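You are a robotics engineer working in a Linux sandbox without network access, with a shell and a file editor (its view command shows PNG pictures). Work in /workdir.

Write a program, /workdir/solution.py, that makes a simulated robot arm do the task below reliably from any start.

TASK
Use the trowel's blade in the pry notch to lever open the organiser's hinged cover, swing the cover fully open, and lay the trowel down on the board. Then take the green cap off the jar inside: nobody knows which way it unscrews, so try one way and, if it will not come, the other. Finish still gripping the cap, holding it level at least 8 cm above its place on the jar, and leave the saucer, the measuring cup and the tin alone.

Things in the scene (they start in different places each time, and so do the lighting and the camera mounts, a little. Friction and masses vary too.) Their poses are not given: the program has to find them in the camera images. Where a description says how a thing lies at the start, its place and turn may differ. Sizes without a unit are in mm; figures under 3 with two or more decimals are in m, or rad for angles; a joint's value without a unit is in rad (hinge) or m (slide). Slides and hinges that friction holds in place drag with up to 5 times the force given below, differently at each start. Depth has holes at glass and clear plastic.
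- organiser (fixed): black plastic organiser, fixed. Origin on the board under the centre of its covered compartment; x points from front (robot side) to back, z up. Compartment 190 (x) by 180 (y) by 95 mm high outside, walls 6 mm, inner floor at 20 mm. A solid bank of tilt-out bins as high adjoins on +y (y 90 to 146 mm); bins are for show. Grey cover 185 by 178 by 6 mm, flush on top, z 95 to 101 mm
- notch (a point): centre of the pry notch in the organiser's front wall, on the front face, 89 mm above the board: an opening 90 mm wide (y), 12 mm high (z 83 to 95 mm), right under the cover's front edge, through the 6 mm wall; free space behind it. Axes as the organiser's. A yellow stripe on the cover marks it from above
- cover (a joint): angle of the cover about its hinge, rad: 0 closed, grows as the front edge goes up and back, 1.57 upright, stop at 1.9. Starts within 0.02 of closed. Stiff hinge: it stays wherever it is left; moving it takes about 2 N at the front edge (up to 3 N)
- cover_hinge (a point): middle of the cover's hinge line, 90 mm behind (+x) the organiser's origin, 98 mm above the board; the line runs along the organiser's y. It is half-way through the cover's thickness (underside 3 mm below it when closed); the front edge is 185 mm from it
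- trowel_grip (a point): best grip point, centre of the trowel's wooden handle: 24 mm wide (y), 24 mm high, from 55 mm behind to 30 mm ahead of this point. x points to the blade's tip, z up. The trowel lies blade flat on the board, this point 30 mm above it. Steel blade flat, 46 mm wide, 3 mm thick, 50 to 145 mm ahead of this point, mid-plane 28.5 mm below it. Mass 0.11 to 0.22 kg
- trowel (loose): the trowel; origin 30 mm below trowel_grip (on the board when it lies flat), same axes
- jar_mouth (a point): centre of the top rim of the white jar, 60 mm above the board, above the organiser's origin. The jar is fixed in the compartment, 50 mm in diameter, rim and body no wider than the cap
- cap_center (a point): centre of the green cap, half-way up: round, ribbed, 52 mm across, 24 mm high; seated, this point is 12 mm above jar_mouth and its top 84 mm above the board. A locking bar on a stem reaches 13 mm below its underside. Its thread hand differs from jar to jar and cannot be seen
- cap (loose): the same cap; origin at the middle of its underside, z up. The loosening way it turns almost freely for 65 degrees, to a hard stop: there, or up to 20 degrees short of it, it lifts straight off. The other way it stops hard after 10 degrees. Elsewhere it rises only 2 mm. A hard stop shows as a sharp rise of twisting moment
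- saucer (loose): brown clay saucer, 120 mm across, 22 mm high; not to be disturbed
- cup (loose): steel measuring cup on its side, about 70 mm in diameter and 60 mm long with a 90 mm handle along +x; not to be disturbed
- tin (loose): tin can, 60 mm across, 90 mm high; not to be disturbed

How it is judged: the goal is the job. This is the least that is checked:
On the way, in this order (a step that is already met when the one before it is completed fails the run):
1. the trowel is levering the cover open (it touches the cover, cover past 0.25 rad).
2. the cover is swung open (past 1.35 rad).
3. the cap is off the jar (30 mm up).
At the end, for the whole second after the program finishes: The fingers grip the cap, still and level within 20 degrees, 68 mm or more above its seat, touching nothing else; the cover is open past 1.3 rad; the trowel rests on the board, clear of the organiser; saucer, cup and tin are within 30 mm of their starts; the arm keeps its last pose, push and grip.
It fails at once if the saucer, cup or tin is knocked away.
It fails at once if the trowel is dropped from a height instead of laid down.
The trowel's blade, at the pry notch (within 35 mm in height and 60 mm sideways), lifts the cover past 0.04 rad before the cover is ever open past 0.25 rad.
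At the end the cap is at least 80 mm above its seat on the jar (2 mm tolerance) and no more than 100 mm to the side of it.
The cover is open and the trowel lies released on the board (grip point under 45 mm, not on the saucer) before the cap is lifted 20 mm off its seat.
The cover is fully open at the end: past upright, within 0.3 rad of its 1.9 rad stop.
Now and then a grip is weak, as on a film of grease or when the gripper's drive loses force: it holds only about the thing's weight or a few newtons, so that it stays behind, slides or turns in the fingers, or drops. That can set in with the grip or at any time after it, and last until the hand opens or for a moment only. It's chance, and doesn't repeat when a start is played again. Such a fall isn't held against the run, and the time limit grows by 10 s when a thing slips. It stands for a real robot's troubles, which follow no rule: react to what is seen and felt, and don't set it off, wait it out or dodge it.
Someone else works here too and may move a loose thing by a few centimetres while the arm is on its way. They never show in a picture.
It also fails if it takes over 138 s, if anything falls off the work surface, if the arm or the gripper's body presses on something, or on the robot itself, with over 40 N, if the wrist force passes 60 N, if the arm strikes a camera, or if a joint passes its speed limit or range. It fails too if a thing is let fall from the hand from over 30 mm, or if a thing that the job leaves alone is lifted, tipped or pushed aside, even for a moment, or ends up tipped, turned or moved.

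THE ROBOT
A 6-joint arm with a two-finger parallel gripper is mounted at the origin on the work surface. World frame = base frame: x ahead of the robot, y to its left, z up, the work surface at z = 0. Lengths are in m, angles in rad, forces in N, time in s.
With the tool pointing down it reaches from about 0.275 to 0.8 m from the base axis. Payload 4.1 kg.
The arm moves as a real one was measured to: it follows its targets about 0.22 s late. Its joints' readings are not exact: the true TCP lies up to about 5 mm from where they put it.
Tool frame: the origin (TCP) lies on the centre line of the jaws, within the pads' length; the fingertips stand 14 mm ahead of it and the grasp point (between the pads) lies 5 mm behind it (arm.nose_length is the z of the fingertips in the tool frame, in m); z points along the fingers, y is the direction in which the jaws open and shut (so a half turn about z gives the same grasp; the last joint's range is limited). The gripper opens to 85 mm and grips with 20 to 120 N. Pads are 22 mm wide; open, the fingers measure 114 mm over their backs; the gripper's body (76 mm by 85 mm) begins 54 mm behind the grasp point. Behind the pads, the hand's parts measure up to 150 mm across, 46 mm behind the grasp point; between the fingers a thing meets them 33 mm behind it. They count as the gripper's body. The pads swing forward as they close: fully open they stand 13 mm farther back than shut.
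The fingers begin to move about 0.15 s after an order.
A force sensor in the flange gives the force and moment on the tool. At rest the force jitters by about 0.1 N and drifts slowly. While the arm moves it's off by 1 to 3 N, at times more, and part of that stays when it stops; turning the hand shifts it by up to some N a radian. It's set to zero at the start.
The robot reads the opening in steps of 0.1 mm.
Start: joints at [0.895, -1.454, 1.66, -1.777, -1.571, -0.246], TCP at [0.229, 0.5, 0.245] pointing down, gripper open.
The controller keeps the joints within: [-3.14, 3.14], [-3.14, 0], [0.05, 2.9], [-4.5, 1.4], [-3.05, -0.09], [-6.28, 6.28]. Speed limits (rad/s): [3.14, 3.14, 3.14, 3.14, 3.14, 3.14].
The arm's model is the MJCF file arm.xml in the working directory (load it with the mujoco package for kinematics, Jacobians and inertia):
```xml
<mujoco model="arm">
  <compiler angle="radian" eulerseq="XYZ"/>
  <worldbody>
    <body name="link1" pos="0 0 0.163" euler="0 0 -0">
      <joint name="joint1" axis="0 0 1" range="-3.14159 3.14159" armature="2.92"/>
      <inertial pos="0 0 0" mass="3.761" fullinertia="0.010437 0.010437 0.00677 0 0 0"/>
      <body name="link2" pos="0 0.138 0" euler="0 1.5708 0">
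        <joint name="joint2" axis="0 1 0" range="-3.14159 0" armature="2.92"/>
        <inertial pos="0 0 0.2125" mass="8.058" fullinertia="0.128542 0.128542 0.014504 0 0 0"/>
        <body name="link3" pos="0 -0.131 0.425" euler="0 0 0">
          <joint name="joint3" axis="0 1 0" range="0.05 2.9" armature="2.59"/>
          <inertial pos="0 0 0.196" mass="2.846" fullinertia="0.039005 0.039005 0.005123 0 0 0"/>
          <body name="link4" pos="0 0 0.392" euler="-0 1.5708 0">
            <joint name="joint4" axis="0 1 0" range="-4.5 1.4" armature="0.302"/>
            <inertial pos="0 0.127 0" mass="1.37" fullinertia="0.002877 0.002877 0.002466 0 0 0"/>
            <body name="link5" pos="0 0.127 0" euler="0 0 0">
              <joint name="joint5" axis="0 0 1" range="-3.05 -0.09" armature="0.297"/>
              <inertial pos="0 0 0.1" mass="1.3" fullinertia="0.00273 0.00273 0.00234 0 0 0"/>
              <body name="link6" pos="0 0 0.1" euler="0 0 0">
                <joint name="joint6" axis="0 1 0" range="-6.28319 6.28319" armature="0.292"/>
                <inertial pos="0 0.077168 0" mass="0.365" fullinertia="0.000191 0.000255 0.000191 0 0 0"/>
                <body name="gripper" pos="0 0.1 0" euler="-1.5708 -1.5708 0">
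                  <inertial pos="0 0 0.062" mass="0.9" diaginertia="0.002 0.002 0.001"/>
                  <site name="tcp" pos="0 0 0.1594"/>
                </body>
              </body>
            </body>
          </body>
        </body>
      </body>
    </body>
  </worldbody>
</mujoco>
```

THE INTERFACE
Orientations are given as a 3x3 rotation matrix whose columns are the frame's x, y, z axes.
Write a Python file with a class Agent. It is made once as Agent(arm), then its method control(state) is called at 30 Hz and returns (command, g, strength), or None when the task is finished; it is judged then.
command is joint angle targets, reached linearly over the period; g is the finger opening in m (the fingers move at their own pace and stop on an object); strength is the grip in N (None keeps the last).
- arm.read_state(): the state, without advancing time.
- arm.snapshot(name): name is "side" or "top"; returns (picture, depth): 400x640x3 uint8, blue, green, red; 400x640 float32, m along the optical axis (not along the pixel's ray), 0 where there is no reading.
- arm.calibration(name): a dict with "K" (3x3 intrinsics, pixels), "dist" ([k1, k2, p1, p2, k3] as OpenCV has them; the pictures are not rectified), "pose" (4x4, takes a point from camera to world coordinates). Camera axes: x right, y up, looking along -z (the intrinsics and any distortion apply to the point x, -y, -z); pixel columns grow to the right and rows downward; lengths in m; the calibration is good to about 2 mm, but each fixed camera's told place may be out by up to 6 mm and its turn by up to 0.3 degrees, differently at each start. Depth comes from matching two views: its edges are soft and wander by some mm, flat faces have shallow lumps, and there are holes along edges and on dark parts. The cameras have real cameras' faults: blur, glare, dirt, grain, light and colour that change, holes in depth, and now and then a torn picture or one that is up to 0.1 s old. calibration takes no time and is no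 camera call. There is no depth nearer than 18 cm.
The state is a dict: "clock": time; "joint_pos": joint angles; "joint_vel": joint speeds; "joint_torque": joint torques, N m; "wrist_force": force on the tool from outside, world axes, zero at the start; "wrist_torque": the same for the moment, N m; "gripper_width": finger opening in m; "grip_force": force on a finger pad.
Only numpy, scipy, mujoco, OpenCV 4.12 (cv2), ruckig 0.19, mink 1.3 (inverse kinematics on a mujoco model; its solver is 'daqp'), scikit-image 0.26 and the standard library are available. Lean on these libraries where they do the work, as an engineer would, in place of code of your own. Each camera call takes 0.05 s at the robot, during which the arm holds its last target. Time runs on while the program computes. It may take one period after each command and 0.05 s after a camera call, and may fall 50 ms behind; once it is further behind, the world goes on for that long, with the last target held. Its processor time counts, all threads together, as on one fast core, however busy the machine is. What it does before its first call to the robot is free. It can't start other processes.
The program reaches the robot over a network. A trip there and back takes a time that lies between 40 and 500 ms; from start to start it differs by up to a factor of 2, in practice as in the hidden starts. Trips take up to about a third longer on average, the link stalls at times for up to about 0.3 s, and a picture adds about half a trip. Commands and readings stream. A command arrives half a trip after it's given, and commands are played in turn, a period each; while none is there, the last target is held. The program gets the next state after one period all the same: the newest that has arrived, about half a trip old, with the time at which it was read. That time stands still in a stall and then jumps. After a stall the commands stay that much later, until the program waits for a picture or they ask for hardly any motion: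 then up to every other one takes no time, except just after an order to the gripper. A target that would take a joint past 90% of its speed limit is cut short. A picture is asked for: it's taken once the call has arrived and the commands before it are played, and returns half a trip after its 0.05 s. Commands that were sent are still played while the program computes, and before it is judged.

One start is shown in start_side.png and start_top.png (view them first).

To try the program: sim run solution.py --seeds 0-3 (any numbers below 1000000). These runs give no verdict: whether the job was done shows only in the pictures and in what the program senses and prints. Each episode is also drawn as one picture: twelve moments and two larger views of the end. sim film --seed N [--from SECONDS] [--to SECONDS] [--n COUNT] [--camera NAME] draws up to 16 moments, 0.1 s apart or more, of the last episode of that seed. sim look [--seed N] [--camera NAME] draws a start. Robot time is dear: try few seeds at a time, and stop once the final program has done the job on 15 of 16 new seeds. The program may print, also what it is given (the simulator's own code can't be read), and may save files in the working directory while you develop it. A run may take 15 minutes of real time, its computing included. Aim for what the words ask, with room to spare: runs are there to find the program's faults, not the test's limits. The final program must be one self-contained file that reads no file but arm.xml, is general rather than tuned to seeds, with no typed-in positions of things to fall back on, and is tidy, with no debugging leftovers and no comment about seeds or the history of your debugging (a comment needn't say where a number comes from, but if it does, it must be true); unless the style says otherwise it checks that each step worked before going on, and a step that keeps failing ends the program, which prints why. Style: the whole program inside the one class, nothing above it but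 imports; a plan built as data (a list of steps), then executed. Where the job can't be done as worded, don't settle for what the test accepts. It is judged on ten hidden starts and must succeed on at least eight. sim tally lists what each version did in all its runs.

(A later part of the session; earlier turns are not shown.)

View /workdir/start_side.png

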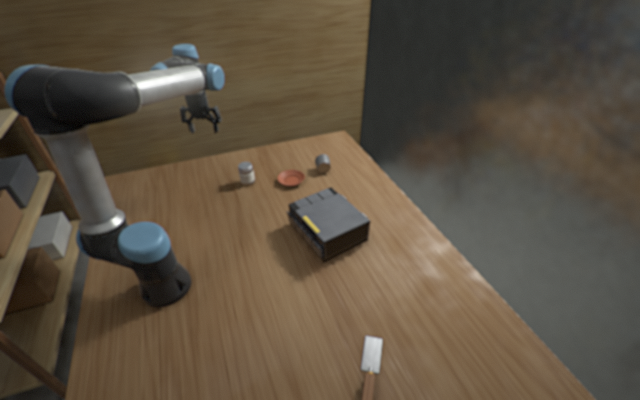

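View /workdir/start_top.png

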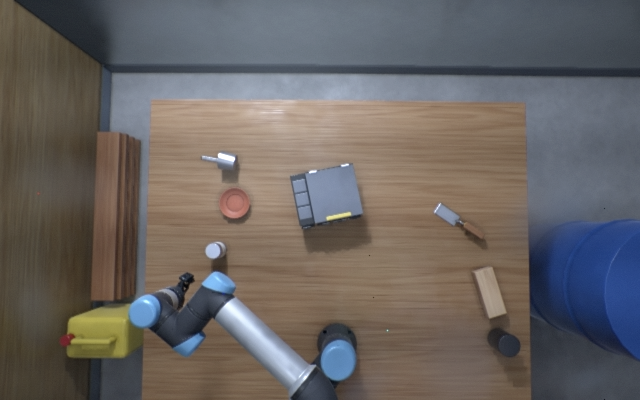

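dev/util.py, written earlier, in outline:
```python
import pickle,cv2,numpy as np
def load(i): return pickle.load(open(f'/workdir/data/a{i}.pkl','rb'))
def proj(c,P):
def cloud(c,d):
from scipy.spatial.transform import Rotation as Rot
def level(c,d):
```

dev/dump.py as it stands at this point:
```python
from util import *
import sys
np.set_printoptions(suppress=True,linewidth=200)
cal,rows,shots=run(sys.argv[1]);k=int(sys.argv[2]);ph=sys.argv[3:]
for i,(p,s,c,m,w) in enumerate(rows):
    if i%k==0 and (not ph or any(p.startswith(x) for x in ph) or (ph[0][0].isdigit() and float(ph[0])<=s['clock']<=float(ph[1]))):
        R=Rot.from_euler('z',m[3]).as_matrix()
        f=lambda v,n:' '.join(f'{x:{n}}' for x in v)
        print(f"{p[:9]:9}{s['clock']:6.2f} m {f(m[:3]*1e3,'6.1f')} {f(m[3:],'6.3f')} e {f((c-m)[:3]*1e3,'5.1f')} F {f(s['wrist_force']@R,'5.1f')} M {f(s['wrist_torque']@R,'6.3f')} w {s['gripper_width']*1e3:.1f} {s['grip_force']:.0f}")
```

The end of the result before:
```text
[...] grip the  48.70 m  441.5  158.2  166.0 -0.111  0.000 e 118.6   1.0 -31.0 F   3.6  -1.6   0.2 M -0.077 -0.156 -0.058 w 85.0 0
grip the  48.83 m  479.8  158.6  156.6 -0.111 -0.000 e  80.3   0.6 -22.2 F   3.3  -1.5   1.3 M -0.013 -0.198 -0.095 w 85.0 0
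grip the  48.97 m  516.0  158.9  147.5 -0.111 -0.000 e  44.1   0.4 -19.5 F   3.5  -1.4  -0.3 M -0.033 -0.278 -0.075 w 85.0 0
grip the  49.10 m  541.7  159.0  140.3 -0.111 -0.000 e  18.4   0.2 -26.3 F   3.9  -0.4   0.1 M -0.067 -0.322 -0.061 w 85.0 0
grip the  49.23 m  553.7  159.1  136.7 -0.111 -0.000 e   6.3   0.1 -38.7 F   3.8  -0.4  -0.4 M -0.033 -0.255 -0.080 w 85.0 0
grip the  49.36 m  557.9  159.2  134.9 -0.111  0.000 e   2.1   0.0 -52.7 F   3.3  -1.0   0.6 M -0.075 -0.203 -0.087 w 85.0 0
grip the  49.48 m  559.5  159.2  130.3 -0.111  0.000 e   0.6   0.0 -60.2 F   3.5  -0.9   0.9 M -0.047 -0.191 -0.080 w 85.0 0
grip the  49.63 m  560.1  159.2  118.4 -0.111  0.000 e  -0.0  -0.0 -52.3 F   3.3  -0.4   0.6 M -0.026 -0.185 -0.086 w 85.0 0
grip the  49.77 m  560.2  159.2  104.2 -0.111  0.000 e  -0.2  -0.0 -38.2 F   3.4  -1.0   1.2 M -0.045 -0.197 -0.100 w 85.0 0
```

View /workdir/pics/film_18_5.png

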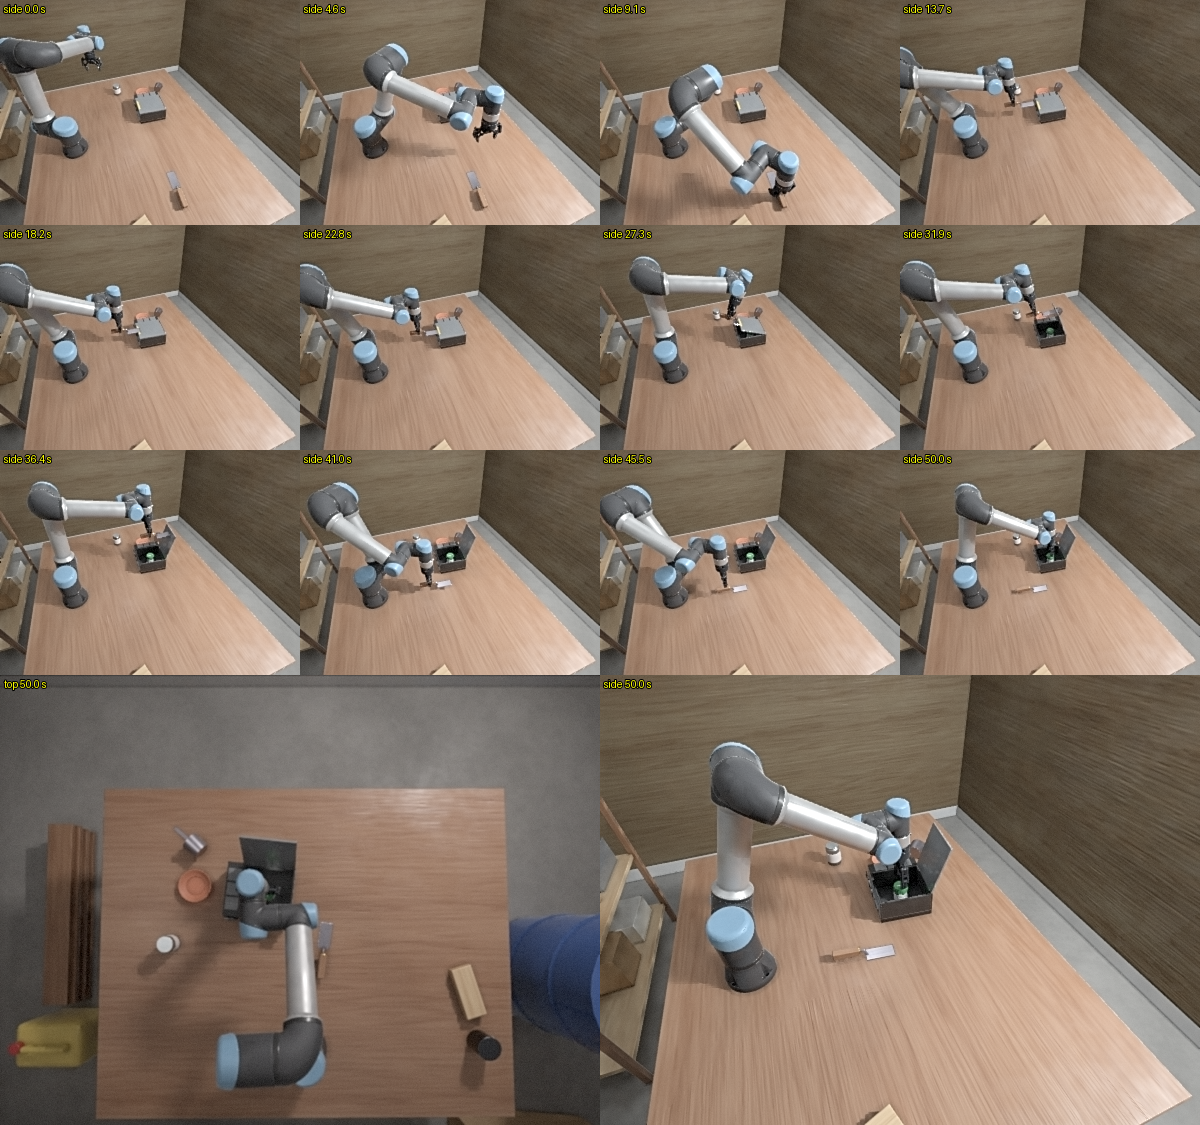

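```bash
cd /workdir; cat > dev/peaks.py <<'E'
from util import *
import sys,itertools
for sd in sys.argv[1:]:
    cal,rows,shots=run(sd);o=[]
    for p,g in itertools.groupby(rows,lambda r:r[0]):
        g=list(g);F=np.array([r[1]['wrist_force'] for r in g]);d=np.linalg.norm(F-np.median(F,0),axis=1)
        o.append(f"{p[:12]}:{d.max():.0f}@{g[d.argmax()][1]['clock']:.1f}")
    print(sd,' | '.join(o))
E
python dev/peaks.py 3 4 5;  python dev/dump.py 4 6 82 97; python dev/dump.py 3 6 23 46
```

```text
3 find the org:0@0.0 | find the tro:0@0.0 | pick up the :6@8.4 | carry it to :2@10.2 | feel the cov:3@17.4 | slide the bl:3@17.5 | lever the co:6@28.4 | swing the co:37@37.7 | lay the trow:47@44.5 | find the cap:0@47.2 | grip the cap:12@59.8 | unscrew the :0@60.1 | could not un:5@60.2 | find the cap:0@62.6 | grip the cap:8@74.2 | unscrew the :0@74.7 | could not un:16@75.1 | find the cap:0@77.3 | grip the cap:10@89.3 | unscrew the :0@89.9 | could not un:3@90.3 | find the cap:0@92.5 | grip the cap:13@104.2 | unscrew the :0@104.5 | giving up, a:0@104.6
4 find the org:0@0.0 | find the tro:0@0.0 | pick up the :6@7.8 | carry it to :6@12.1 | feel the cov:4@15.4 | slide the bl:3@15.7 | lever the co:6@25.9 | swing the co:35@33.1 | lay the trow:12@38.9 | find the cap:0@41.5 | grip the cap:23@52.8 | could not gr:17@53.3 | find the cap:0@55.3 | grip the cap:21@65.7 | unscrew the :7@67.5 | could not un:2@71.0 | find the cap:0@71.3 | grip the cap:26@82.6 | unscrew the :39@96.2 | could not un:29@96.3 | find the cap:0@98.7 | grip the cap:21@109.1 | unscrew the :41@123.1 | could not un:34@123.1 | find the cap:0@125.5 | grip the cap:23@136.2 | could not gr:18@136.8 | find the cap:0@138.8 | grip the cap:6@144.7
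5 find the org:0@0.0 | find the tro:0@0.0 | pick up the :6@8.6 | carry it to :4@13.4 | feel the cov:5@18.4 | slide the bl:5@18.7 | lever the co:7@24.9 | swing the co:32@37.0 | lay the trow:54@43.8 | find the cap:0@46.3 | grip the cap:3@48.4
grip the  82.12 m  598.6  -31.3   73.0 -0.213  0.000 e  -0.0  -0.0  -0.0 F  -0.4   4.8   0.7 M  0.207  0.012 -0.035 w 58.0 0
grip the  82.33 m  598.7  -31.2   73.1 -0.213  0.000 e  -0.1  -0.1  -0.1 F  -0.5   7.3   3.0 M  0.993 -0.022 -0.037 w 56.5 1
grip the  82.53 m  599.2  -30.5   73.7 -0.212  0.002 e  -0.1   1.7  -0.7 F   0.4  15.3   8.2 M  3.106 -0.189 -0.023 w 52.9 5
grip the  82.72 m  599.5  -30.0   74.1 -0.212  0.003 e  -0.2   2.0  -1.1 F   0.1  18.0  11.1 M  3.939 -0.082 -0.040 w 50.8 19
grip the  82.93 m  598.8  -30.5   73.0 -0.213  0.000 e   0.5   2.5  -0.0 F  -0.5   4.6   0.2 M  0.138  0.003 -0.049 w 58.8 0
grip the  83.12 m  599.1  -28.8   73.0 -0.213  0.000 e   0.2   0.8  -0.0 F  -0.4   4.8  -0.3 M  0.150  0.017 -0.061 w 58.8 0
grip the  83.33 m  599.4  -28.2   73.2 -0.213  0.001 e  -0.1   0.2  -0.2 F  -0.3   3.8   1.7 M -0.002  0.006 -0.053 w 50.8 21
unscrew t 83.53 m  599.4  -28.1   73.2 -0.213  0.001 e  -0.1   0.1  -0.2 F  -0.1   4.2   1.7 M  0.028 -0.003 -0.059 w 50.8 21
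unscrew t 83.73 m  599.4  -28.1   73.2 -0.213  0.001 e  -0.1   0.1  -0.2 F  -0.1   4.0   1.9 M  0.021  0.012 -0.036 w 50.8 21
unscrew t 83.92 m  599.4  -28.0   73.2 -0.240  0.000 e  -0.1   0.0  -0.2 F  -0.9   4.6   2.2 M  0.190  0.091 -0.036 w 50.8 21
unscrew t 84.13 m  599.4  -28.0   73.2 -0.341  0.000 e  -0.1   0.0  -0.2 F  -0.7   4.8   2.1 M  0.202  0.053 -0.051 w 50.8 21
unscrew t 84.31 m  599.4  -28.0   73.2 -0.398  0.001 e  -0.1   0.0  -0.2 F  -0.6   5.2   2.3 M  0.192  0.030 -0.048 w 50.8 21
unscrew t 84.53 m  599.4  -28.0   73.2 -0.467  0.001 e  -0.1   0.0  -0.2 F  -1.1   5.4   1.7 M  0.193  0.016 -0.045 w 50.8 21
unscrew t 84.73 m  599.4  -28.0   73.2 -0.551  0.000 e  -0.1   0.0  -0.2 F  -1.4   5.6   2.6 M  0.204  0.048 -0.042 w 50.8 21
unscrew t 84.92 m  599.4  -28.0   73.2 -0.609  0.001 e  -0.1   0.0  -0.2 F  -1.3   5.7   2.0 M  0.242 -0.031 -0.033 w 50.8 21
unscrew t 85.13 m  599.5  -28.0   73.2 -0.687  0.001 e  -0.2  -0.1  -0.2 F  -1.1   7.9   0.9 M  0.703 -0.223 -0.048 w 50.8 21
unscrew t 85.33 m  599.7  -27.8   73.3 -0.759  0.001 e  -0.4  -0.2  -0.3 F  -0.8   9.7   0.5 M  1.304 -0.393 -0.032 w 50.8 21
unscrew t 85.53 m  599.8  -27.7   73.3 -0.828  0.001 e  -0.6  -0.3  -0.3 F  -0.1  12.1  -0.8 M  2.041 -0.563 -0.015 w 50.8 21
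unscrew t 85.72 m  600.0  -27.6   73.4 -0.894  0.001 e  -0.8  -0.4  -0.4 F   0.5  14.8  -2.3 M  2.880 -0.758  0.019 w 50.8 21
unscrew t 85.94 m  600.3  -27.5   73.5 -0.973  0.001 e  -1.0  -0.5  -0.5 F   0.9  19.2  -3.8 M  4.025 -0.988  0.039 w 50.8 21
unscrew t 86.12 m  600.6  -27.4   73.6 -1.037  0.001 e  -1.3  -0.6  -0.6 F   0.8  22.7  -3.8 M  5.038 -1.015  0.080 w 50.8 22
unscrew t 86.34 m  601.0  -27.4   73.8 -1.114  0.001 e  -1.7  -0.6  -0.8 F   0.1  26.2  -3.7 M  6.041 -0.970  0.131 w 50.8 22
unscrew t 86.54 m  601.3  -27.4   74.1 -1.184  0.001 e  -2.0  -0.6  -1.1 F  -0.4  29.8  -3.8 M  6.947 -0.824  0.192 w 50.8 23
unscrew t 86.74 m  601.6  -27.4   74.4 -1.252  0.001 e  -2.3  -0.6  -1.4 F  -3.3  29.8   0.6 M  6.953 -0.065  0.491 w 50.8 25
unscrew t 86.91 m  601.5  -27.0   74.5 -1.312  0.000 e  -2.2  -1.0  -1.5 F -11.0  27.4   4.6 M  6.203  1.830  0.909 w 50.8 28
unscrew t 87.12 m  601.4  -26.3   74.6 -1.382 -0.001 e  -2.1  -1.7  -1.6 F -14.9  26.5   6.0 M  6.064  3.123  1.378 w 50.8 31
unscrew t 87.33 m  601.5  -26.0   74.6 -1.410 -0.002 e  -2.2  -2.0  -1.6 F -19.2  27.0   7.0 M  6.131  3.952  1.336 w 50.8 31
unscrew t 87.53 m  601.4  -26.5   74.6 -1.364 -0.001 e  -2.1  -1.5  -1.6 F -12.0  26.3   5.6 M  5.910  2.159  0.481 w 50.8 31
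unscrew t 87.73 m  601.1  -27.3   74.5 -1.263  0.001 e  -1.8  -0.7  -1.5 F  -8.0  20.1   8.3 M  4.050  0.967  0.020 w 50.8 31
unscrew t 87.93 m  600.7  -27.4   74.4 -1.194  0.001 e  -1.4  -0.6  -1.4 F  -6.9  15.9  10.2 M  2.799  0.914 -0.024 w 50.8 31
unscrew t 88.14 m  600.6  -27.5   74.3 -1.173  0.001 e  -1.3  -0.5  -1.3 F  -7.0  14.7  10.7 M  2.498  0.935 -0.040 w 50.8 31
unscrew t 88.34 m  600.6  -27.5   74.3 -1.169  0.001 e  -1.3  -0.5  -0.1 F  -7.1  15.1  10.7 M  2.477  0.897 -0.051 w 50.8 31
unscrew t 88.53 m  600.6  -27.5   74.3 -1.168  0.001 e  -1.3  -0.5   2.3 F  -7.0  14.9  11.1 M  2.490  0.905 -0.047 w 50.8 31
unscrew t 88.73 m  600.5  -27.5   74.5 -1.168  0.001 e  -1.2  -0.5   4.0 F  -5.5  16.9   5.0 M  3.034  0.532 -0.007 w 50.8 30
unscrew t 88.92 m  600.3  -27.4   75.3 -1.168  0.000 e  -1.0  -0.6   2.2 F  -3.7  19.2  -3.4 M  3.902 -0.020  0.040 w 50.8 30
unscrew t 89.14 m  600.2  -27.5   77.6 -1.168  0.000 e  -0.9  -0.5  -4.1 F  -3.0  16.8  -2.6 M  3.375 -0.031  0.019 w 50.8 30
unscrew t 89.33 m  600.1  -27.6   78.5 -1.168  0.000 e  -0.8  -0.4  -5.5 F  -3.3  15.7  -1.5 M  3.047  0.011  0.023 w 50.8 30
unscrew t 89.53 m  600.3  -27.6   76.9 -1.168  0.001 e  -1.0  -0.4  -3.9 F  -3.6  16.2   2.4 M  3.074  0.097  0.017 w 50.8 30
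unscrew t 89.73 m  600.4  -27.6   74.6 -1.168  0.001 e  -1.1  -0.4  -1.6 F  -3.9  17.2   3.1 M  3.373  0.081  0.021 w 50.8 30
unscrew t 89.93 m  600.6  -27.7   74.4 -1.168  0.002 e  -1.3  -0.3  -1.4 F  -5.4  14.7   9.6 M  2.535  0.439 -0.020 w 50.8 31
unscrew t 90.13 m  600.6  -27.7   74.4 -1.168  0.002 e  -1.3  -0.3  -1.4 F  -5.9  14.2  10.0 M  2.429  0.502 -0.032 w 50.8 31
unscrew t 90.32 m  600.4  -27.7   74.3 -1.122  0.002 e  -1.1  -0.3  -1.3 F  -5.8  12.0  11.3 M  1.719  0.605 -0.086 w 50.8 31
unscrew t 90.53 m  600.1  -27.9   74.2 -1.019  0.002 e  -0.8  -0.1  -1.2 F  -5.9   8.2  13.2 M  0.551  0.638 -0.111 w 50.8 31
unscrew t 90.72 m  600.1  -28.0   74.2 -0.967  0.002 e  -0.8  -0.0  -1.2 F  -5.2   6.9  14.0 M  0.186  0.599 -0.127 w 50.8 31
unscrew t 90.92 m  600.0  -28.1   74.2 -0.895  0.002 e  -0.7   0.1  -1.2 F  -4.5   5.9  13.8 M -0.136  0.497 -0.122 w 50.8 31
unscrew t 91.12 m  600.0  -28.2   74.2 -0.815  0.003 e  -0.7   0.2  -1.2 F  -4.5   5.4  14.8 M -0.230  0.487 -0.124 w 50.8 31
unscrew t 91.34 m  600.0  -28.2   74.2 -0.743  0.003 e  -0.7   0.2  -1.2 F  -3.6   5.9  13.9 M -0.236  0.460 -0.101 w 50.8 31
unscrew t 91.53 m  600.0  -28.2   74.2 -0.673  0.003 e  -0.7   0.2  -1.2 F  -3.8   5.4  13.9 M -0.241  0.450 -0.120 w 50.8 31
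unscrew t 91.73 m  600.0  -28.2   74.2 -0.599  0.003 e  -0.7   0.2  -1.2 F  -3.1   5.3  13.6 M -0.253  0.419 -0.122 w 50.8 31
unscrew t 91.93 m  600.0  -28.2   74.2 -0.531  0.003 e  -0.7   0.2  -1.2 F  -3.1   5.1  14.0 M -0.262  0.441 -0.104 w 50.8 31
unscrew t 92.13 m  600.0  -28.3   74.2 -0.460  0.003 e  -0.7   0.3  -1.2 F  -2.9   5.1  13.4 M -0.254  0.419 -0.106 w 50.8 31
unscrew t 92.33 m  600.0  -28.3   74.2 -0.390  0.003 e  -0.7   0.3  -1.2 F  -2.4   4.6  14.0 M -0.254  0.393 -0.093 w 50.8 31
unscrew t 92.54 m  600.0  -28.3   74.2 -0.316  0.003 e  -0.7   0.3  -1.2 F  -2.5   4.7  13.7 M -0.278  0.374 -0.100 w 50.8 31
unscrew t 92.73 m  600.0  -28.3   74.2 -0.249  0.003 e  -0.7   0.3  -1.2 F  -1.8   4.7  13.2 M -0.256  0.349 -0.115 w 50.8 31
unscrew t 92.93 m  600.0  -28.3   74.2 -0.178  0.003 e  -0.7   0.3  -1.2 F  -1.8   4.5  13.6 M -0.290  0.346 -0.105 w 50.8 31
unscrew t 93.13 m  600.0  -28.3   74.2 -0.109  0.003 e  -0.7   0.3  -1.2 F  -1.4   4.1  13.2 M -0.275  0.340 -0.089 w 50.8 31
unscrew t 93.33 m  600.0  -28.5   74.2 -0.041  0.003 e  -0.7   0.5  -1.2 F   0.0   1.7  11.9 M -0.943  0.137 -0.140 w 50.8 30
unscrew t 93.53 m  600.0  -28.9   74.2  0.029  0.003 e  -0.7   0.9  -1.2 F   0.7  -1.6  10.5 M -1.703 -0.075 -0.795 w 50.8 30
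unscrew t 93.73 m  599.9  -29.2   74.1  0.101  0.002 e  -0.6   1.2  -1.1 F  -4.5  -2.8  13.9 M -1.926  1.521 -1.012 w 50.8 28
unscrew t 93.93 m  599.5  -29.4   73.9  0.168  0.001 e  -0.2   1.4  -0.9 F  -3.2  -4.1   9.3 M -2.238  1.174 -0.795 w 50.8 21
unscrew t 94.11 m  599.4  -29.5   73.9  0.187  0.000 e  -0.1   1.4  -0.9 F  -8.8  -4.1  12.5 M -2.248  2.442 -0.933 w 50.8 21
unscrew t 94.33 m  599.7  -29.2   73.8  0.126  0.001 e  -0.4   1.2  -0.8 F  -2.2  -2.5   8.0 M -1.827  0.546 -0.104 w 50.8 21
unscrew t 94.53 m  599.8  -28.5   73.8  0.032  0.002 e  -0.5   0.5  -0.8 F   0.8   2.4   8.7 M -0.480 -0.105 -0.024 w 50.8 21
unscrew t 94.72 m  599.9  -28.2   73.9 -0.029  0.002 e  -0.6   0.2  -0.9 F   0.9   4.0   7.8 M -0.025 -0.321 -0.001 w 50.8 21
unscrew t 94.93 m  599.9  -28.2   73.9 -0.048  0.002 e  -0.6   0.2  -0.9 F   1.5   4.5   7.7 M  0.027 -0.365  0.010 w 50.8 21
unscrew t 95.13 m  599.9  -28.2   73.9 -0.051  0.002 e  -0.6   0.2   0.7 F   1.4   4.6   7.9 M  0.052 -0.357  0.009 w 50.8 21
unscrew t 95.32 m  599.9  -28.1   73.9 -0.051  0.002 e  -0.6   0.1   3.1 F   1.4   4.2   7.9 M  0.050 -0.371  0.009 w 50.8 21
unscrew t 95.51 m  599.8  -28.1   74.0 -0.051  0.002 e  -0.5   0.1   4.0 F   1.5   3.5   4.2 M -0.008 -0.325 -0.014 w 50.8 21
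unscrew t 95.71 m  599.3  -28.0   74.9 -0.051 -0.000 e   0.0  -0.0   4.0 F  -0.0   3.9  -0.8 M  0.131  0.003 -0.028 w 50.8 21
unscrew t 95.94 m  598.6  -27.9   75.9 -0.052 -0.003 e   0.7  -0.1   1.2 F   5.4   3.5 -19.9 M -0.129 -1.261 -0.042 w 50.7 24
unscrew t 96.13 m  598.3  -27.8   76.1 -0.052 -0.004 e   1.0  -0.2  -2.9 F   6.7   3.1 -27.6 M -0.224 -1.651 -0.039 w 50.5 26
could not 96.33 m  598.2  -27.8   76.1 -0.052 -0.005 e   1.1  -0.2  -3.1 F   5.2   3.6 -24.8 M -0.158 -1.226 -0.033 w 50.5 27
could not 96.51 m  598.8  -27.9   75.4 -0.051 -0.002 e   0.5  -0.1  -2.4 F  -0.1   4.4  -2.0 M  0.146  0.074 -0.041 w 50.5 29
could not 96.72 m  599.5  -28.1   74.0 -0.051  0.001 e  -0.2   0.1  -1.0 F  -1.5   5.1   6.9 M  0.131  0.334 -0.056 w 50.5 30
could not 96.93 m  599.3  -28.0   73.1 -0.051 -0.000 e   0.0   0.0   1.1 F   0.1   4.1  -0.2 M  0.122 -0.011 -0.035 w 74.1 0
slide the 23.18 m  315.6  -23.1  116.8  0.045 -0.000 e  25.0   1.1   0.1 F   0.0  -1.4  -1.3 M  0.000  0.110 -0.009 w 22.2 118
slide the 23.38 m  319.9  -22.9  116.9  0.045 -0.000 e  30.5   1.4   0.1 F   0.2  -2.2  -1.8 M -0.024  0.121 -0.032 w 22.2 118
slide the 23.57 m  328.1  -22.5  116.9  0.045 -0.000 e  26.9   1.2   0.0 F  -0.1  -1.7  -2.1 M -0.018  0.094 -0.020 w 22.2 118
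lever the 23.78 m  338.1  -22.1  116.9  0.045 -0.000 e  17.1   0.8   0.2 F  -0.4  -1.5  -2.0 M -0.027  0.097 -0.008 w 22.2 118
lever the 23.98 m  347.5  -21.7  116.9  0.045 -0.000 e   7.9   0.4   3.4 F   0.2  -1.9  -1.8 M -0.021  0.069 -0.023 w 22.2 118
lever the 24.18 m  353.2  -21.4  116.8  0.045 -0.000 e   2.6   0.1   9.2 F  -0.5  -1.5  -1.8 M -0.018  0.050 -0.022 w 22.2 118
lever the 24.37 m  354.7  -21.3  117.0  0.045 -0.001 e   1.3   0.0  12.5 F  -0.4  -1.3  -1.7 M -0.007  0.079 -0.011 w 22.2 118
lever the 24.57 m  355.2  -21.3  119.5  0.045 -0.007 e   0.9  -0.0  10.4 F  -0.0  -1.6  -2.7 M -0.018  0.102 -0.005 w 22.2 118
lever the 24.77 m  355.3  -21.2  124.1  0.045 -0.019 e   1.8  -0.0  13.8 F   0.8  -2.3  -6.0 M -0.045  0.288 -0.029 w 22.2 117
lever the 24.98 m  355.6  -21.2  127.9  0.045 -0.028 e   5.1   0.1  28.9 F   1.2  -1.5  -6.4 M -0.010  0.235 -0.018 w 22.0 117
lever the 25.18 m  355.6  -21.1  129.4  0.045 -0.032 e  10.2   0.3  46.7 F   0.8  -1.7  -6.8 M -0.000  0.269 -0.033 w 22.0 117
lever the 25.37 m  356.4  -21.1  135.4  0.045 -0.057 e  16.0   0.6  59.6 F   0.6  -1.7  -6.4 M  0.012  0.319 -0.012 w 22.0 117
lever the 25.57 m  359.5  -21.0  151.3  0.045 -0.120 e  20.7   0.9  62.0 F  -1.5  -1.5  -5.8 M  0.072  0.465  0.006 w 22.0 117
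lever the 25.77 m  364.2  -20.9  169.9  0.045 -0.195 e  25.2   1.1  61.1 F  -1.3  -1.2  -6.0 M  0.105  0.237 -0.007 w 22.0 118
lever the 25.95 m  369.6  -20.6  186.5  0.045 -0.263 e  30.2   1.3  61.5 F  -0.0  -1.6  -7.5 M  0.116 -0.228  0.008 w 22.0 118
lever the 26.18 m  377.9  -20.3  207.5  0.045 -0.351 e  33.5   1.5  56.7 F   0.4  -1.4  -6.3 M  0.040 -0.472 -0.017 w 22.0 118
lever the 26.38 m  386.7  -19.9  225.4  0.045 -0.429 e  37.5   1.7  54.0 F  -0.4  -2.6  -6.7 M  0.005 -0.614 -0.012 w 22.0 118
lever the 26.57 m  396.7  -19.5  242.7  0.045 -0.507 e  41.2   1.9  51.1 F  -1.9  -2.0  -6.0 M  0.022 -0.755 -0.013 w 22.0 118
lever the 26.78 m  408.5  -19.0  259.9  0.045 -0.589 e  44.2   2.0  47.1 F  -1.4  -1.1  -6.6 M  0.010 -0.894 -0.018 w 22.0 118
lever the 26.98 m  421.0  -18.4  275.4  0.045 -0.667 e  42.1   2.0  39.9 F  -1.8  -2.1  -6.9 M  0.024 -1.015 -0.014 w 22.0 118
lever the 27.17 m  433.4  -17.9  288.9  0.045 -0.738 e  30.8   1.5  27.2 F  -2.8  -1.9  -6.5 M  0.029 -1.136 -0.022 w 22.0 118
lever the 27.38 m  449.0  -17.2  303.5  0.045 -0.822 e   8.7   0.5   4.1 F  -2.3  -1.0  -5.9 M  0.060 -1.308 -0.048 w 22.0 118
lever the 27.57 m  459.3  -16.7  311.8  0.045 -0.875 e -21.9  -0.9 -31.1 F  -2.1  -1.7  -7.0 M  0.015 -1.425 -0.021 w 22.0 118
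lever the 27.78 m  463.1  -16.5  314.8  0.045 -0.894 e -47.9  -2.1 -63.3 F  -3.6  -2.0  -5.1 M -0.036 -0.983 -0.001 w 22.0 118
lever the 27.98 m  458.5  -16.8  307.5  0.045 -0.828 e -65.4  -2.8 -85.4 F   1.9  -2.2  -3.1 M -0.013 -1.488  0.010 w 22.0 118
lever the 28.17 m  444.3  -17.6  289.1  0.043 -0.661 e -71.6  -2.9 -93.8 F   1.5  -2.2  -2.6 M -0.027 -1.208 -0.002 w 22.0 118
lever the 28.36 m  424.6  -18.7  263.5  0.042 -0.430 e -58.3  -2.1 -76.8 F   0.3  -1.6  -0.9 M -0.036 -0.779 -0.001 w 22.0 118
swing the 29.23 m  366.4  -20.8  187.1  0.045  0.245 e   0.3   0.0   0.2 F   0.3  -1.6  -1.5 M  0.004  0.572 -0.014 w 22.0 118
swing the 29.43 m  366.1  -20.8  186.6  0.045  0.249 e   1.9   0.1   2.3 F   0.7  -1.7  -0.8 M -0.007  0.558 -0.011 w 22.0 118
swing the 29.63 m  366.1  -20.8  186.5  0.045  0.249 e  11.2   0.5  12.8 F   0.7  -1.6  -1.0 M -0.020  0.578 -0.022 w 22.0 118
swing the 29.82 m  366.4  -20.8  186.9  0.045  0.250 e  24.2   1.1  27.4 F   0.3  -1.6  -1.0 M -0.020  0.571 -0.009 w 22.0 118
swing the 30.02 m  367.9  -20.7  188.7  0.045  0.249 e  37.5   1.6  39.0 F   0.2  -1.7  -1.1 M -0.026  0.606 -0.023 w 22.0 118
swing the 30.22 m  375.0  -20.4  196.9  0.045  0.247 e  46.4   2.1  42.2 F  -0.3  -1.8  -1.9 M -0.010  0.611 -0.006 w 22.0 118
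swing the 30.41 m  385.9  -20.0  209.2  0.045  0.232 e  52.3   2.4  39.5 F  -4.3  -2.5  -4.1 M -0.007  1.959 -0.081 w 22.0 118
swing the 30.63 m  401.9  -19.3  224.3  0.045  0.211 e  53.9   2.5  32.0 F  -3.8  -2.2  -2.9 M -0.039  1.844 -0.089 w 22.0 118
swing the 30.81 m  415.5  -18.7  234.8  0.045  0.195 e  58.4   2.8  26.9 F  -4.4  -1.7  -2.9 M -0.067  1.763 -0.123 w 22.0 118
swing the 31.03 m  434.2  -17.9  246.2  0.045  0.173 e  58.1   2.8  18.9 F  -3.7  -1.8  -2.1 M -0.091  1.637 -0.141 w 22.0 118
swing the 31.23 m  449.9  -17.2  253.5  0.045  0.155 e  60.2   2.9  11.7 F  -4.3  -2.4  -2.5 M -0.127  1.568 -0.177 w 22.0 118
swing the 31.43 m  468.3  -16.4  259.8  0.045  0.136 e  50.2   2.5   3.9 F  -3.6  -2.0  -1.7 M -0.135  1.427 -0.179 w 22.0 118
swing the 31.63 m  486.6  -15.6  263.8  0.045  0.116 e  32.2   1.7  -0.1 F  -3.8  -1.9  -1.2 M -0.167  1.298 -0.167 w 22.0 118
swing the 31.81 m  502.2  -14.9  265.0  0.045  0.104 e  16.5   0.9  -1.3 F  -3.8  -2.2  -0.5 M -0.177  1.106 -0.163 w 22.0 118
swing the 32.02 m  514.4  -14.2  264.0  0.045  0.100 e   4.4   0.3  -0.3 F  -3.4  -1.8  -0.4 M -0.172  1.009 -0.146 w 22.0 118
swing the 32.20 m  517.6  -14.0  263.6  0.045  0.099 e   1.1   0.1   0.0 F  -3.7  -2.1  -0.7 M -0.191  1.035 -0.175 w 22.0 118
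swing the 32.42 m  518.4  -14.0  263.6  0.045  0.099 e   2.4   0.2  -0.5 F  -4.0  -2.6  -0.6 M -0.208  1.066 -0.157 w 22.0 118
swing the 32.62 m  518.5  -14.0  263.5  0.045  0.099 e   3.4   0.2  -0.8 F  -3.9  -2.6  -0.5 M -0.202  1.070 -0.173 w 22.0 118
swing the 32.83 m  518.7  -14.0  263.5  0.045  0.099 e   3.4   0.2  -0.8 F  -4.2  -2.4  -0.5 M -0.209  1.060 -0.176 w 22.0 118
swing the 33.02 m  520.0  -13.9  263.1  0.045  0.099 e   3.4   0.2  -0.8 F  -3.7  -1.6   0.1 M -0.155  1.001 -0.144 w 22.0 118
swing the 33.23 m  521.3  -13.8  262.7  0.045  0.099 e   3.4   0.2  -0.8 F  -3.4  -1.5  -0.2 M -0.112  0.981 -0.108 w 22.0 118
swing the 33.43 m  521.9  -13.8  262.6  0.045  0.099 e   3.4   0.2  -0.8 F  -3.6  -2.2  -0.2 M -0.139  0.973 -0.120 w 22.0 118
swing the 33.63 m  523.1  -13.7  262.2  0.045  0.099 e   3.4   0.2  -0.9 F  -3.8  -1.4  -0.4 M -0.070  0.974 -0.095 w 22.0 118
swing the 33.83 m  524.2  -13.7  261.9  0.045  0.099 e   3.4   0.2  -0.9 F  -3.4  -1.6   0.0 M -0.060  0.955 -0.070 w 22.0 118
swing the 34.03 m  525.0  -13.6  261.7  0.045  0.099 e   3.4   0.2  -0.9 F  -3.6  -1.7  -0.0 M -0.066  0.962 -0.066 w 22.0 118
swing the 34.23 m  526.0  -13.6  261.4  0.045  0.099 e   3.4   0.2  -0.9 F  -3.3  -1.7   0.2 M -0.059  0.919 -0.063 w 22.0 118
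swing the 34.43 m  527.1  -13.6  261.1  0.045  0.099 e   3.4   0.2  -0.9 F  -3.7  -1.6   0.3 M -0.044  0.935 -0.065 w 22.0 118
swing the 34.62 m  528.0  -13.5  260.8  0.045  0.099 e   3.4   0.2  -0.9 F  -3.0  -1.6  -0.5 M -0.059  0.923 -0.068 w 22.0 118
swing the 34.83 m  529.0  -13.5  260.5  0.045  0.099 e   3.4   0.2  -0.9 F  -3.3  -1.7   0.0 M -0.065  0.920 -0.068 w 22.0 118
swing the 35.03 m  530.0  -13.4  260.2  0.045  0.099 e   3.4   0.2  -0.9 F  -3.6  -1.9  -0.3 M -0.067  0.909 -0.072 w 22.0 118
swing the 35.23 m  530.9  -13.4  259.9  0.045  0.099 e   3.4   0.2  -0.9 F  -3.4  -1.9   0.4 M -0.062  0.928 -0.080 w 22.0 118
swing the 35.43 m  531.9  -13.3  259.6  0.045  0.099 e   3.4   0.2  -0.9 F  -3.7  -1.8   0.4 M -0.066  0.890 -0.068 w 22.0 118
swing the 35.62 m  532.9  -13.3  259.3  0.045  0.099 e   3.4   0.2  -0.9 F  -3.2  -2.3   0.4 M -0.076  0.880 -0.076 w 22.0 118
swing the 35.83 m  533.9  -13.2  259.1  0.045  0.099 e   3.4   0.2  -0.9 F  -2.7  -2.0   0.6 M -0.058  0.870 -0.069 w 22.0 118
swing the 36.02 m  534.8  -13.2  258.8  0.045  0.099 e   3.4   0.2  -0.9 F  -3.3  -1.8   0.1 M -0.085  0.886 -0.075 w 22.0 118
swing the 36.23 m  535.8  -13.2  258.5  0.045  0.099 e   3.4   0.2  -0.9 F  -3.8  -1.7   0.1 M -0.064  0.867 -0.086 w 22.0 118
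swing the 36.40 m  536.7  -13.1  258.2  0.045  0.099 e   3.4   0.2  -0.9 F  -3.7  -1.8   0.2 M -0.074  0.858 -0.075 w 22.0 118
swing the 36.63 m  537.7  -13.1  257.9  0.045  0.099 e   3.4   0.2  -0.9 F  -3.2  -2.0   0.6 M -0.080  0.863 -0.083 w 22.0 118
swing the 36.83 m  538.8  -13.0  257.6  0.045  0.099 e   3.4   0.2  -0.9 F  -3.7  -1.9   0.5 M -0.087  0.877 -0.087 w 22.0 118
swing the 37.02 m  539.7  -13.0  257.3  0.045  0.099 e   3.4   0.2  -0.9 F  -3.9  -1.6   0.6 M -0.073  1.005 -0.086 w 22.0 118
swing the 37.23 m  540.1  -13.0  256.9  0.045  0.098 e  -0.3   0.0  -1.3 F -16.9  -1.4   4.0 M -0.006  3.941 -0.087 w 22.0 119
swing the 37.40 m  540.4  -13.0  256.5  0.045  0.096 e -38.8  -1.7  -9.5 F -26.3  -1.3   7.0 M  0.032  6.139 -0.083 w 22.0 119
swing the 37.63 m  540.8  -12.9  256.1  0.045  0.094 e -97.5  -4.4 -22.1 F -39.0  -1.2  10.1 M  0.097  8.985 -0.105 w 22.2 120
swing the 37.83 m  538.2  -13.1  255.6  0.045  0.098 e -153.4  -6.9 -34.6 F   1.7  -1.4  -1.1 M -0.013  0.098 -0.012 w 22.0 118
swing the 38.02 m  511.4  -14.5  249.4  0.045  0.084 e -169.6  -7.4 -38.1 F   2.2  -2.2  -0.8 M -0.013  0.120 -0.001 w 22.0 118
lay the t 38.23 m  338.7  -22.2  210.8  0.045  0.001 e  -2.6  -0.0  -0.8 F   0.8  -1.8  -1.3 M -0.012  0.171 -0.011 w 22.0 118
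lay the t 39.08 m  336.5  -22.2  210.1  0.045 -0.000 e   3.2 -10.5  -3.4 F   1.0  -1.6  -1.0 M -0.021  0.074 -0.019 w 22.0 118
lay the t 39.28 m  336.1  -22.2  209.9  0.045 -0.000 e  19.6 -56.5 -18.2 F   0.8  -1.3  -1.3 M -0.014  0.083 -0.013 w 22.0 118
lay the t 39.48 m  336.2  -22.6  209.8  0.045 -0.000 e  38.4 -110.3 -35.5 F   0.5  -0.9  -1.5 M  0.046  0.088 -0.008 w 22.0 118
lay the t 39.67 m  340.6  -34.4  206.1  0.046  0.000 e  52.8 -152.6 -49.3 F  -0.6   0.3  -1.0 M  0.156  0.144  0.008 w 22.0 118
lay the t 39.87 m  353.3  -69.0  195.0  0.046  0.000 e  55.3 -161.9 -52.4 F  -0.8  -0.4  -2.1 M  0.079  0.119 -0.001 w 22.0 118
lay the t 40.06 m  369.9 -115.3  180.4  0.045 -0.000 e  41.5 -123.7 -40.4 F   0.1  -1.3  -2.2 M  0.005  0.080 -0.015 w 22.0 118
lay the t 40.27 m  389.9 -172.7  162.1  0.045 -0.000 e  18.2 -66.4 -26.9 F   0.1  -0.7  -1.2 M -0.037  0.061 -0.024 w 22.0 118
lay the t 40.48 m  404.9 -218.2  147.1  0.045 -0.001 e -11.4 -21.6 -32.7 F   0.9  -2.7  -2.3 M -0.166  0.047 -0.018 w 22.0 118
lay the t 40.68 m  410.0 -234.8  141.1  0.045 -0.001 e -33.6  -5.8 -51.3 F  -0.1  -1.8  -1.3 M -0.077  0.045 -0.017 w 22.0 118
lay the t 40.88 m  407.6 -238.4  135.1  0.045 -0.000 e -48.5  -2.9 -69.8 F   1.0  -1.6  -0.2 M -0.038  0.016 -0.013 w 22.0 118
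lay the t 41.08 m  395.4 -239.8  116.8  0.045 -0.000 e -51.5  -2.3 -73.5 F   0.2  -1.5  -1.6 M -0.013  0.093  0.002 w 22.0 118
lay the t 41.28 m  380.2 -240.7   94.9  0.045 -0.000 e -40.8  -1.5 -57.9 F   0.9  -2.1  -0.8 M -0.016  0.055 -0.018 w 22.0 118
lay the t 41.48 m  363.7 -241.5   71.2  0.045 -0.000 e -24.3  -0.7 -34.2 F   0.4  -2.2  -1.4 M  0.002  0.080 -0.014 w 22.0 118
lay the t 41.68 m  348.7 -242.1   49.9  0.045 -0.000 e  -9.3  -0.2 -12.9 F  -0.7  -1.9  -2.1 M -0.022  0.115 -0.022 w 22.0 118
lay the t 41.87 m  341.7 -242.1   40.1  0.045 -0.001 e  -2.3  -0.1  -3.1 F   0.5  -2.1  -1.4 M -0.021  0.105  0.001 w 22.0 118
lay the t 42.05 m  339.8 -242.2   37.6  0.045 -0.000 e  -0.4  -0.1  -0.6 F   0.3  -2.0  -1.7 M -0.032  0.084 -0.020 w 22.0 118
lay the t 42.28 m  339.4 -242.2   37.0  0.045 -0.000 e  -2.1  -0.2  -2.9 F   0.4  -2.0  -1.8 M -0.024  0.100 -0.012 w 22.0 118
lay the t 42.47 m  339.4 -242.2   36.9  0.045 -0.000 e  -3.4  -0.2  -4.9 F   0.6  -1.9  -1.8 M -0.004  0.077 -0.021 w 22.0 118
lay the t 42.67 m  339.2 -242.2   36.7  0.045 -0.000 e  -3.4  -0.2  -4.9 F   0.4  -1.7  -1.1 M -0.003  0.054 -0.017 w 22.0 118
lay the t 42.86 m  338.0 -242.3   34.9  0.045 -0.000 e  -3.4  -0.2  -4.9 F   0.5  -1.8  -1.9 M -0.026  0.064 -0.018 w 22.0 118
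lay the t 43.08 m  336.4 -242.3   32.6  0.045 -0.000 e  -3.4  -0.2  -4.9 F   0.3  -1.5  -1.6 M -0.010  0.100 -0.005 w 22.0 118
lay the t 43.25 m  335.8 -242.4   31.9  0.045 -0.000 e  -3.4  -0.2  -4.9 F   0.6  -1.6  -0.9 M -0.004  0.062 -0.003 w 22.0 118
lay the t 43.46 m  334.7 -242.4   30.3  0.045 -0.000 e  -3.4  -0.2  -4.9 F   0.5  -1.9  -1.2 M -0.006  0.066 -0.022 w 22.0 118
lay the t 43.68 m  333.3 -242.5   28.2  0.045 -0.000 e  -3.4  -0.2  -4.9 F   0.1  -1.9  -1.8 M -0.020  0.077 -0.007 w 22.0 118
lay the t 43.88 m  332.5 -242.5   27.1  0.045 -0.000 e  -3.4  -0.2  -4.9 F   0.3  -1.6  -1.6 M -0.009  0.079 -0.011 w 22.0 118
lay the t 44.08 m  331.7 -242.7   25.9  0.045  0.000 e  -3.2  -0.1  -4.6 F  -0.4  -0.2   7.2 M  0.543 -0.161  0.072 w 22.0 119
lay the t 44.28 m  331.2 -243.3   24.8  0.046  0.003 e  -0.8   0.6  -0.9 F  -0.8   4.2  27.1 M  1.776 -0.847  0.269 w 22.2 122
lay the t 44.48 m  330.8 -243.7   24.1  0.046  0.005 e   1.0   1.2   1.9 F  -1.6   6.7  40.9 M  2.581 -1.341  0.417 w 22.2 124
lay the t 44.67 m  330.1 -244.0   23.3  0.045  0.004 e   1.6   1.4   2.7 F   2.2  -0.7  24.8 M  0.309 -1.672 -0.035 w 22.2 122
lay the t 44.87 m  330.6 -243.5   24.2  0.045  0.002 e   1.2   0.9   1.8 F   0.6  -3.7   7.3 M -0.469 -0.461 -0.108 w 22.2 120
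lay the t 45.05 m  331.2 -242.6   25.2  0.045 -0.000 e   0.6  -0.0   0.8 F  -0.0  -1.6  -1.6 M -0.014  0.070 -0.011 w 22.0 119
lay the t 45.28 m  331.7 -242.6   25.9  0.045  0.000 e   0.1   0.0   0.1 F   0.2  -1.7  -0.8 M -0.008 -0.003 -0.024 w 47.8 0
lay the t 45.47 m  331.7 -242.6   26.0  0.045  0.000 e   0.0  -0.0   3.0 F   0.1  -1.8  -0.7 M -0.010  0.007 -0.014 w 74.2 0
lay the t 45.67 m  331.8 -242.6   26.0  0.045  0.000 e   0.0   0.0  35.6 F   0.4  -1.7  -0.8 M -0.018 -0.009 -0.017 w 85.0 0
lay the t 45.87 m  331.8 -242.6   26.0  0.045  0.000 e  -0.0  -0.0  82.5 F   0.3  -1.8  -0.6 M -0.023  0.002 -0.002 w 85.0 0
```

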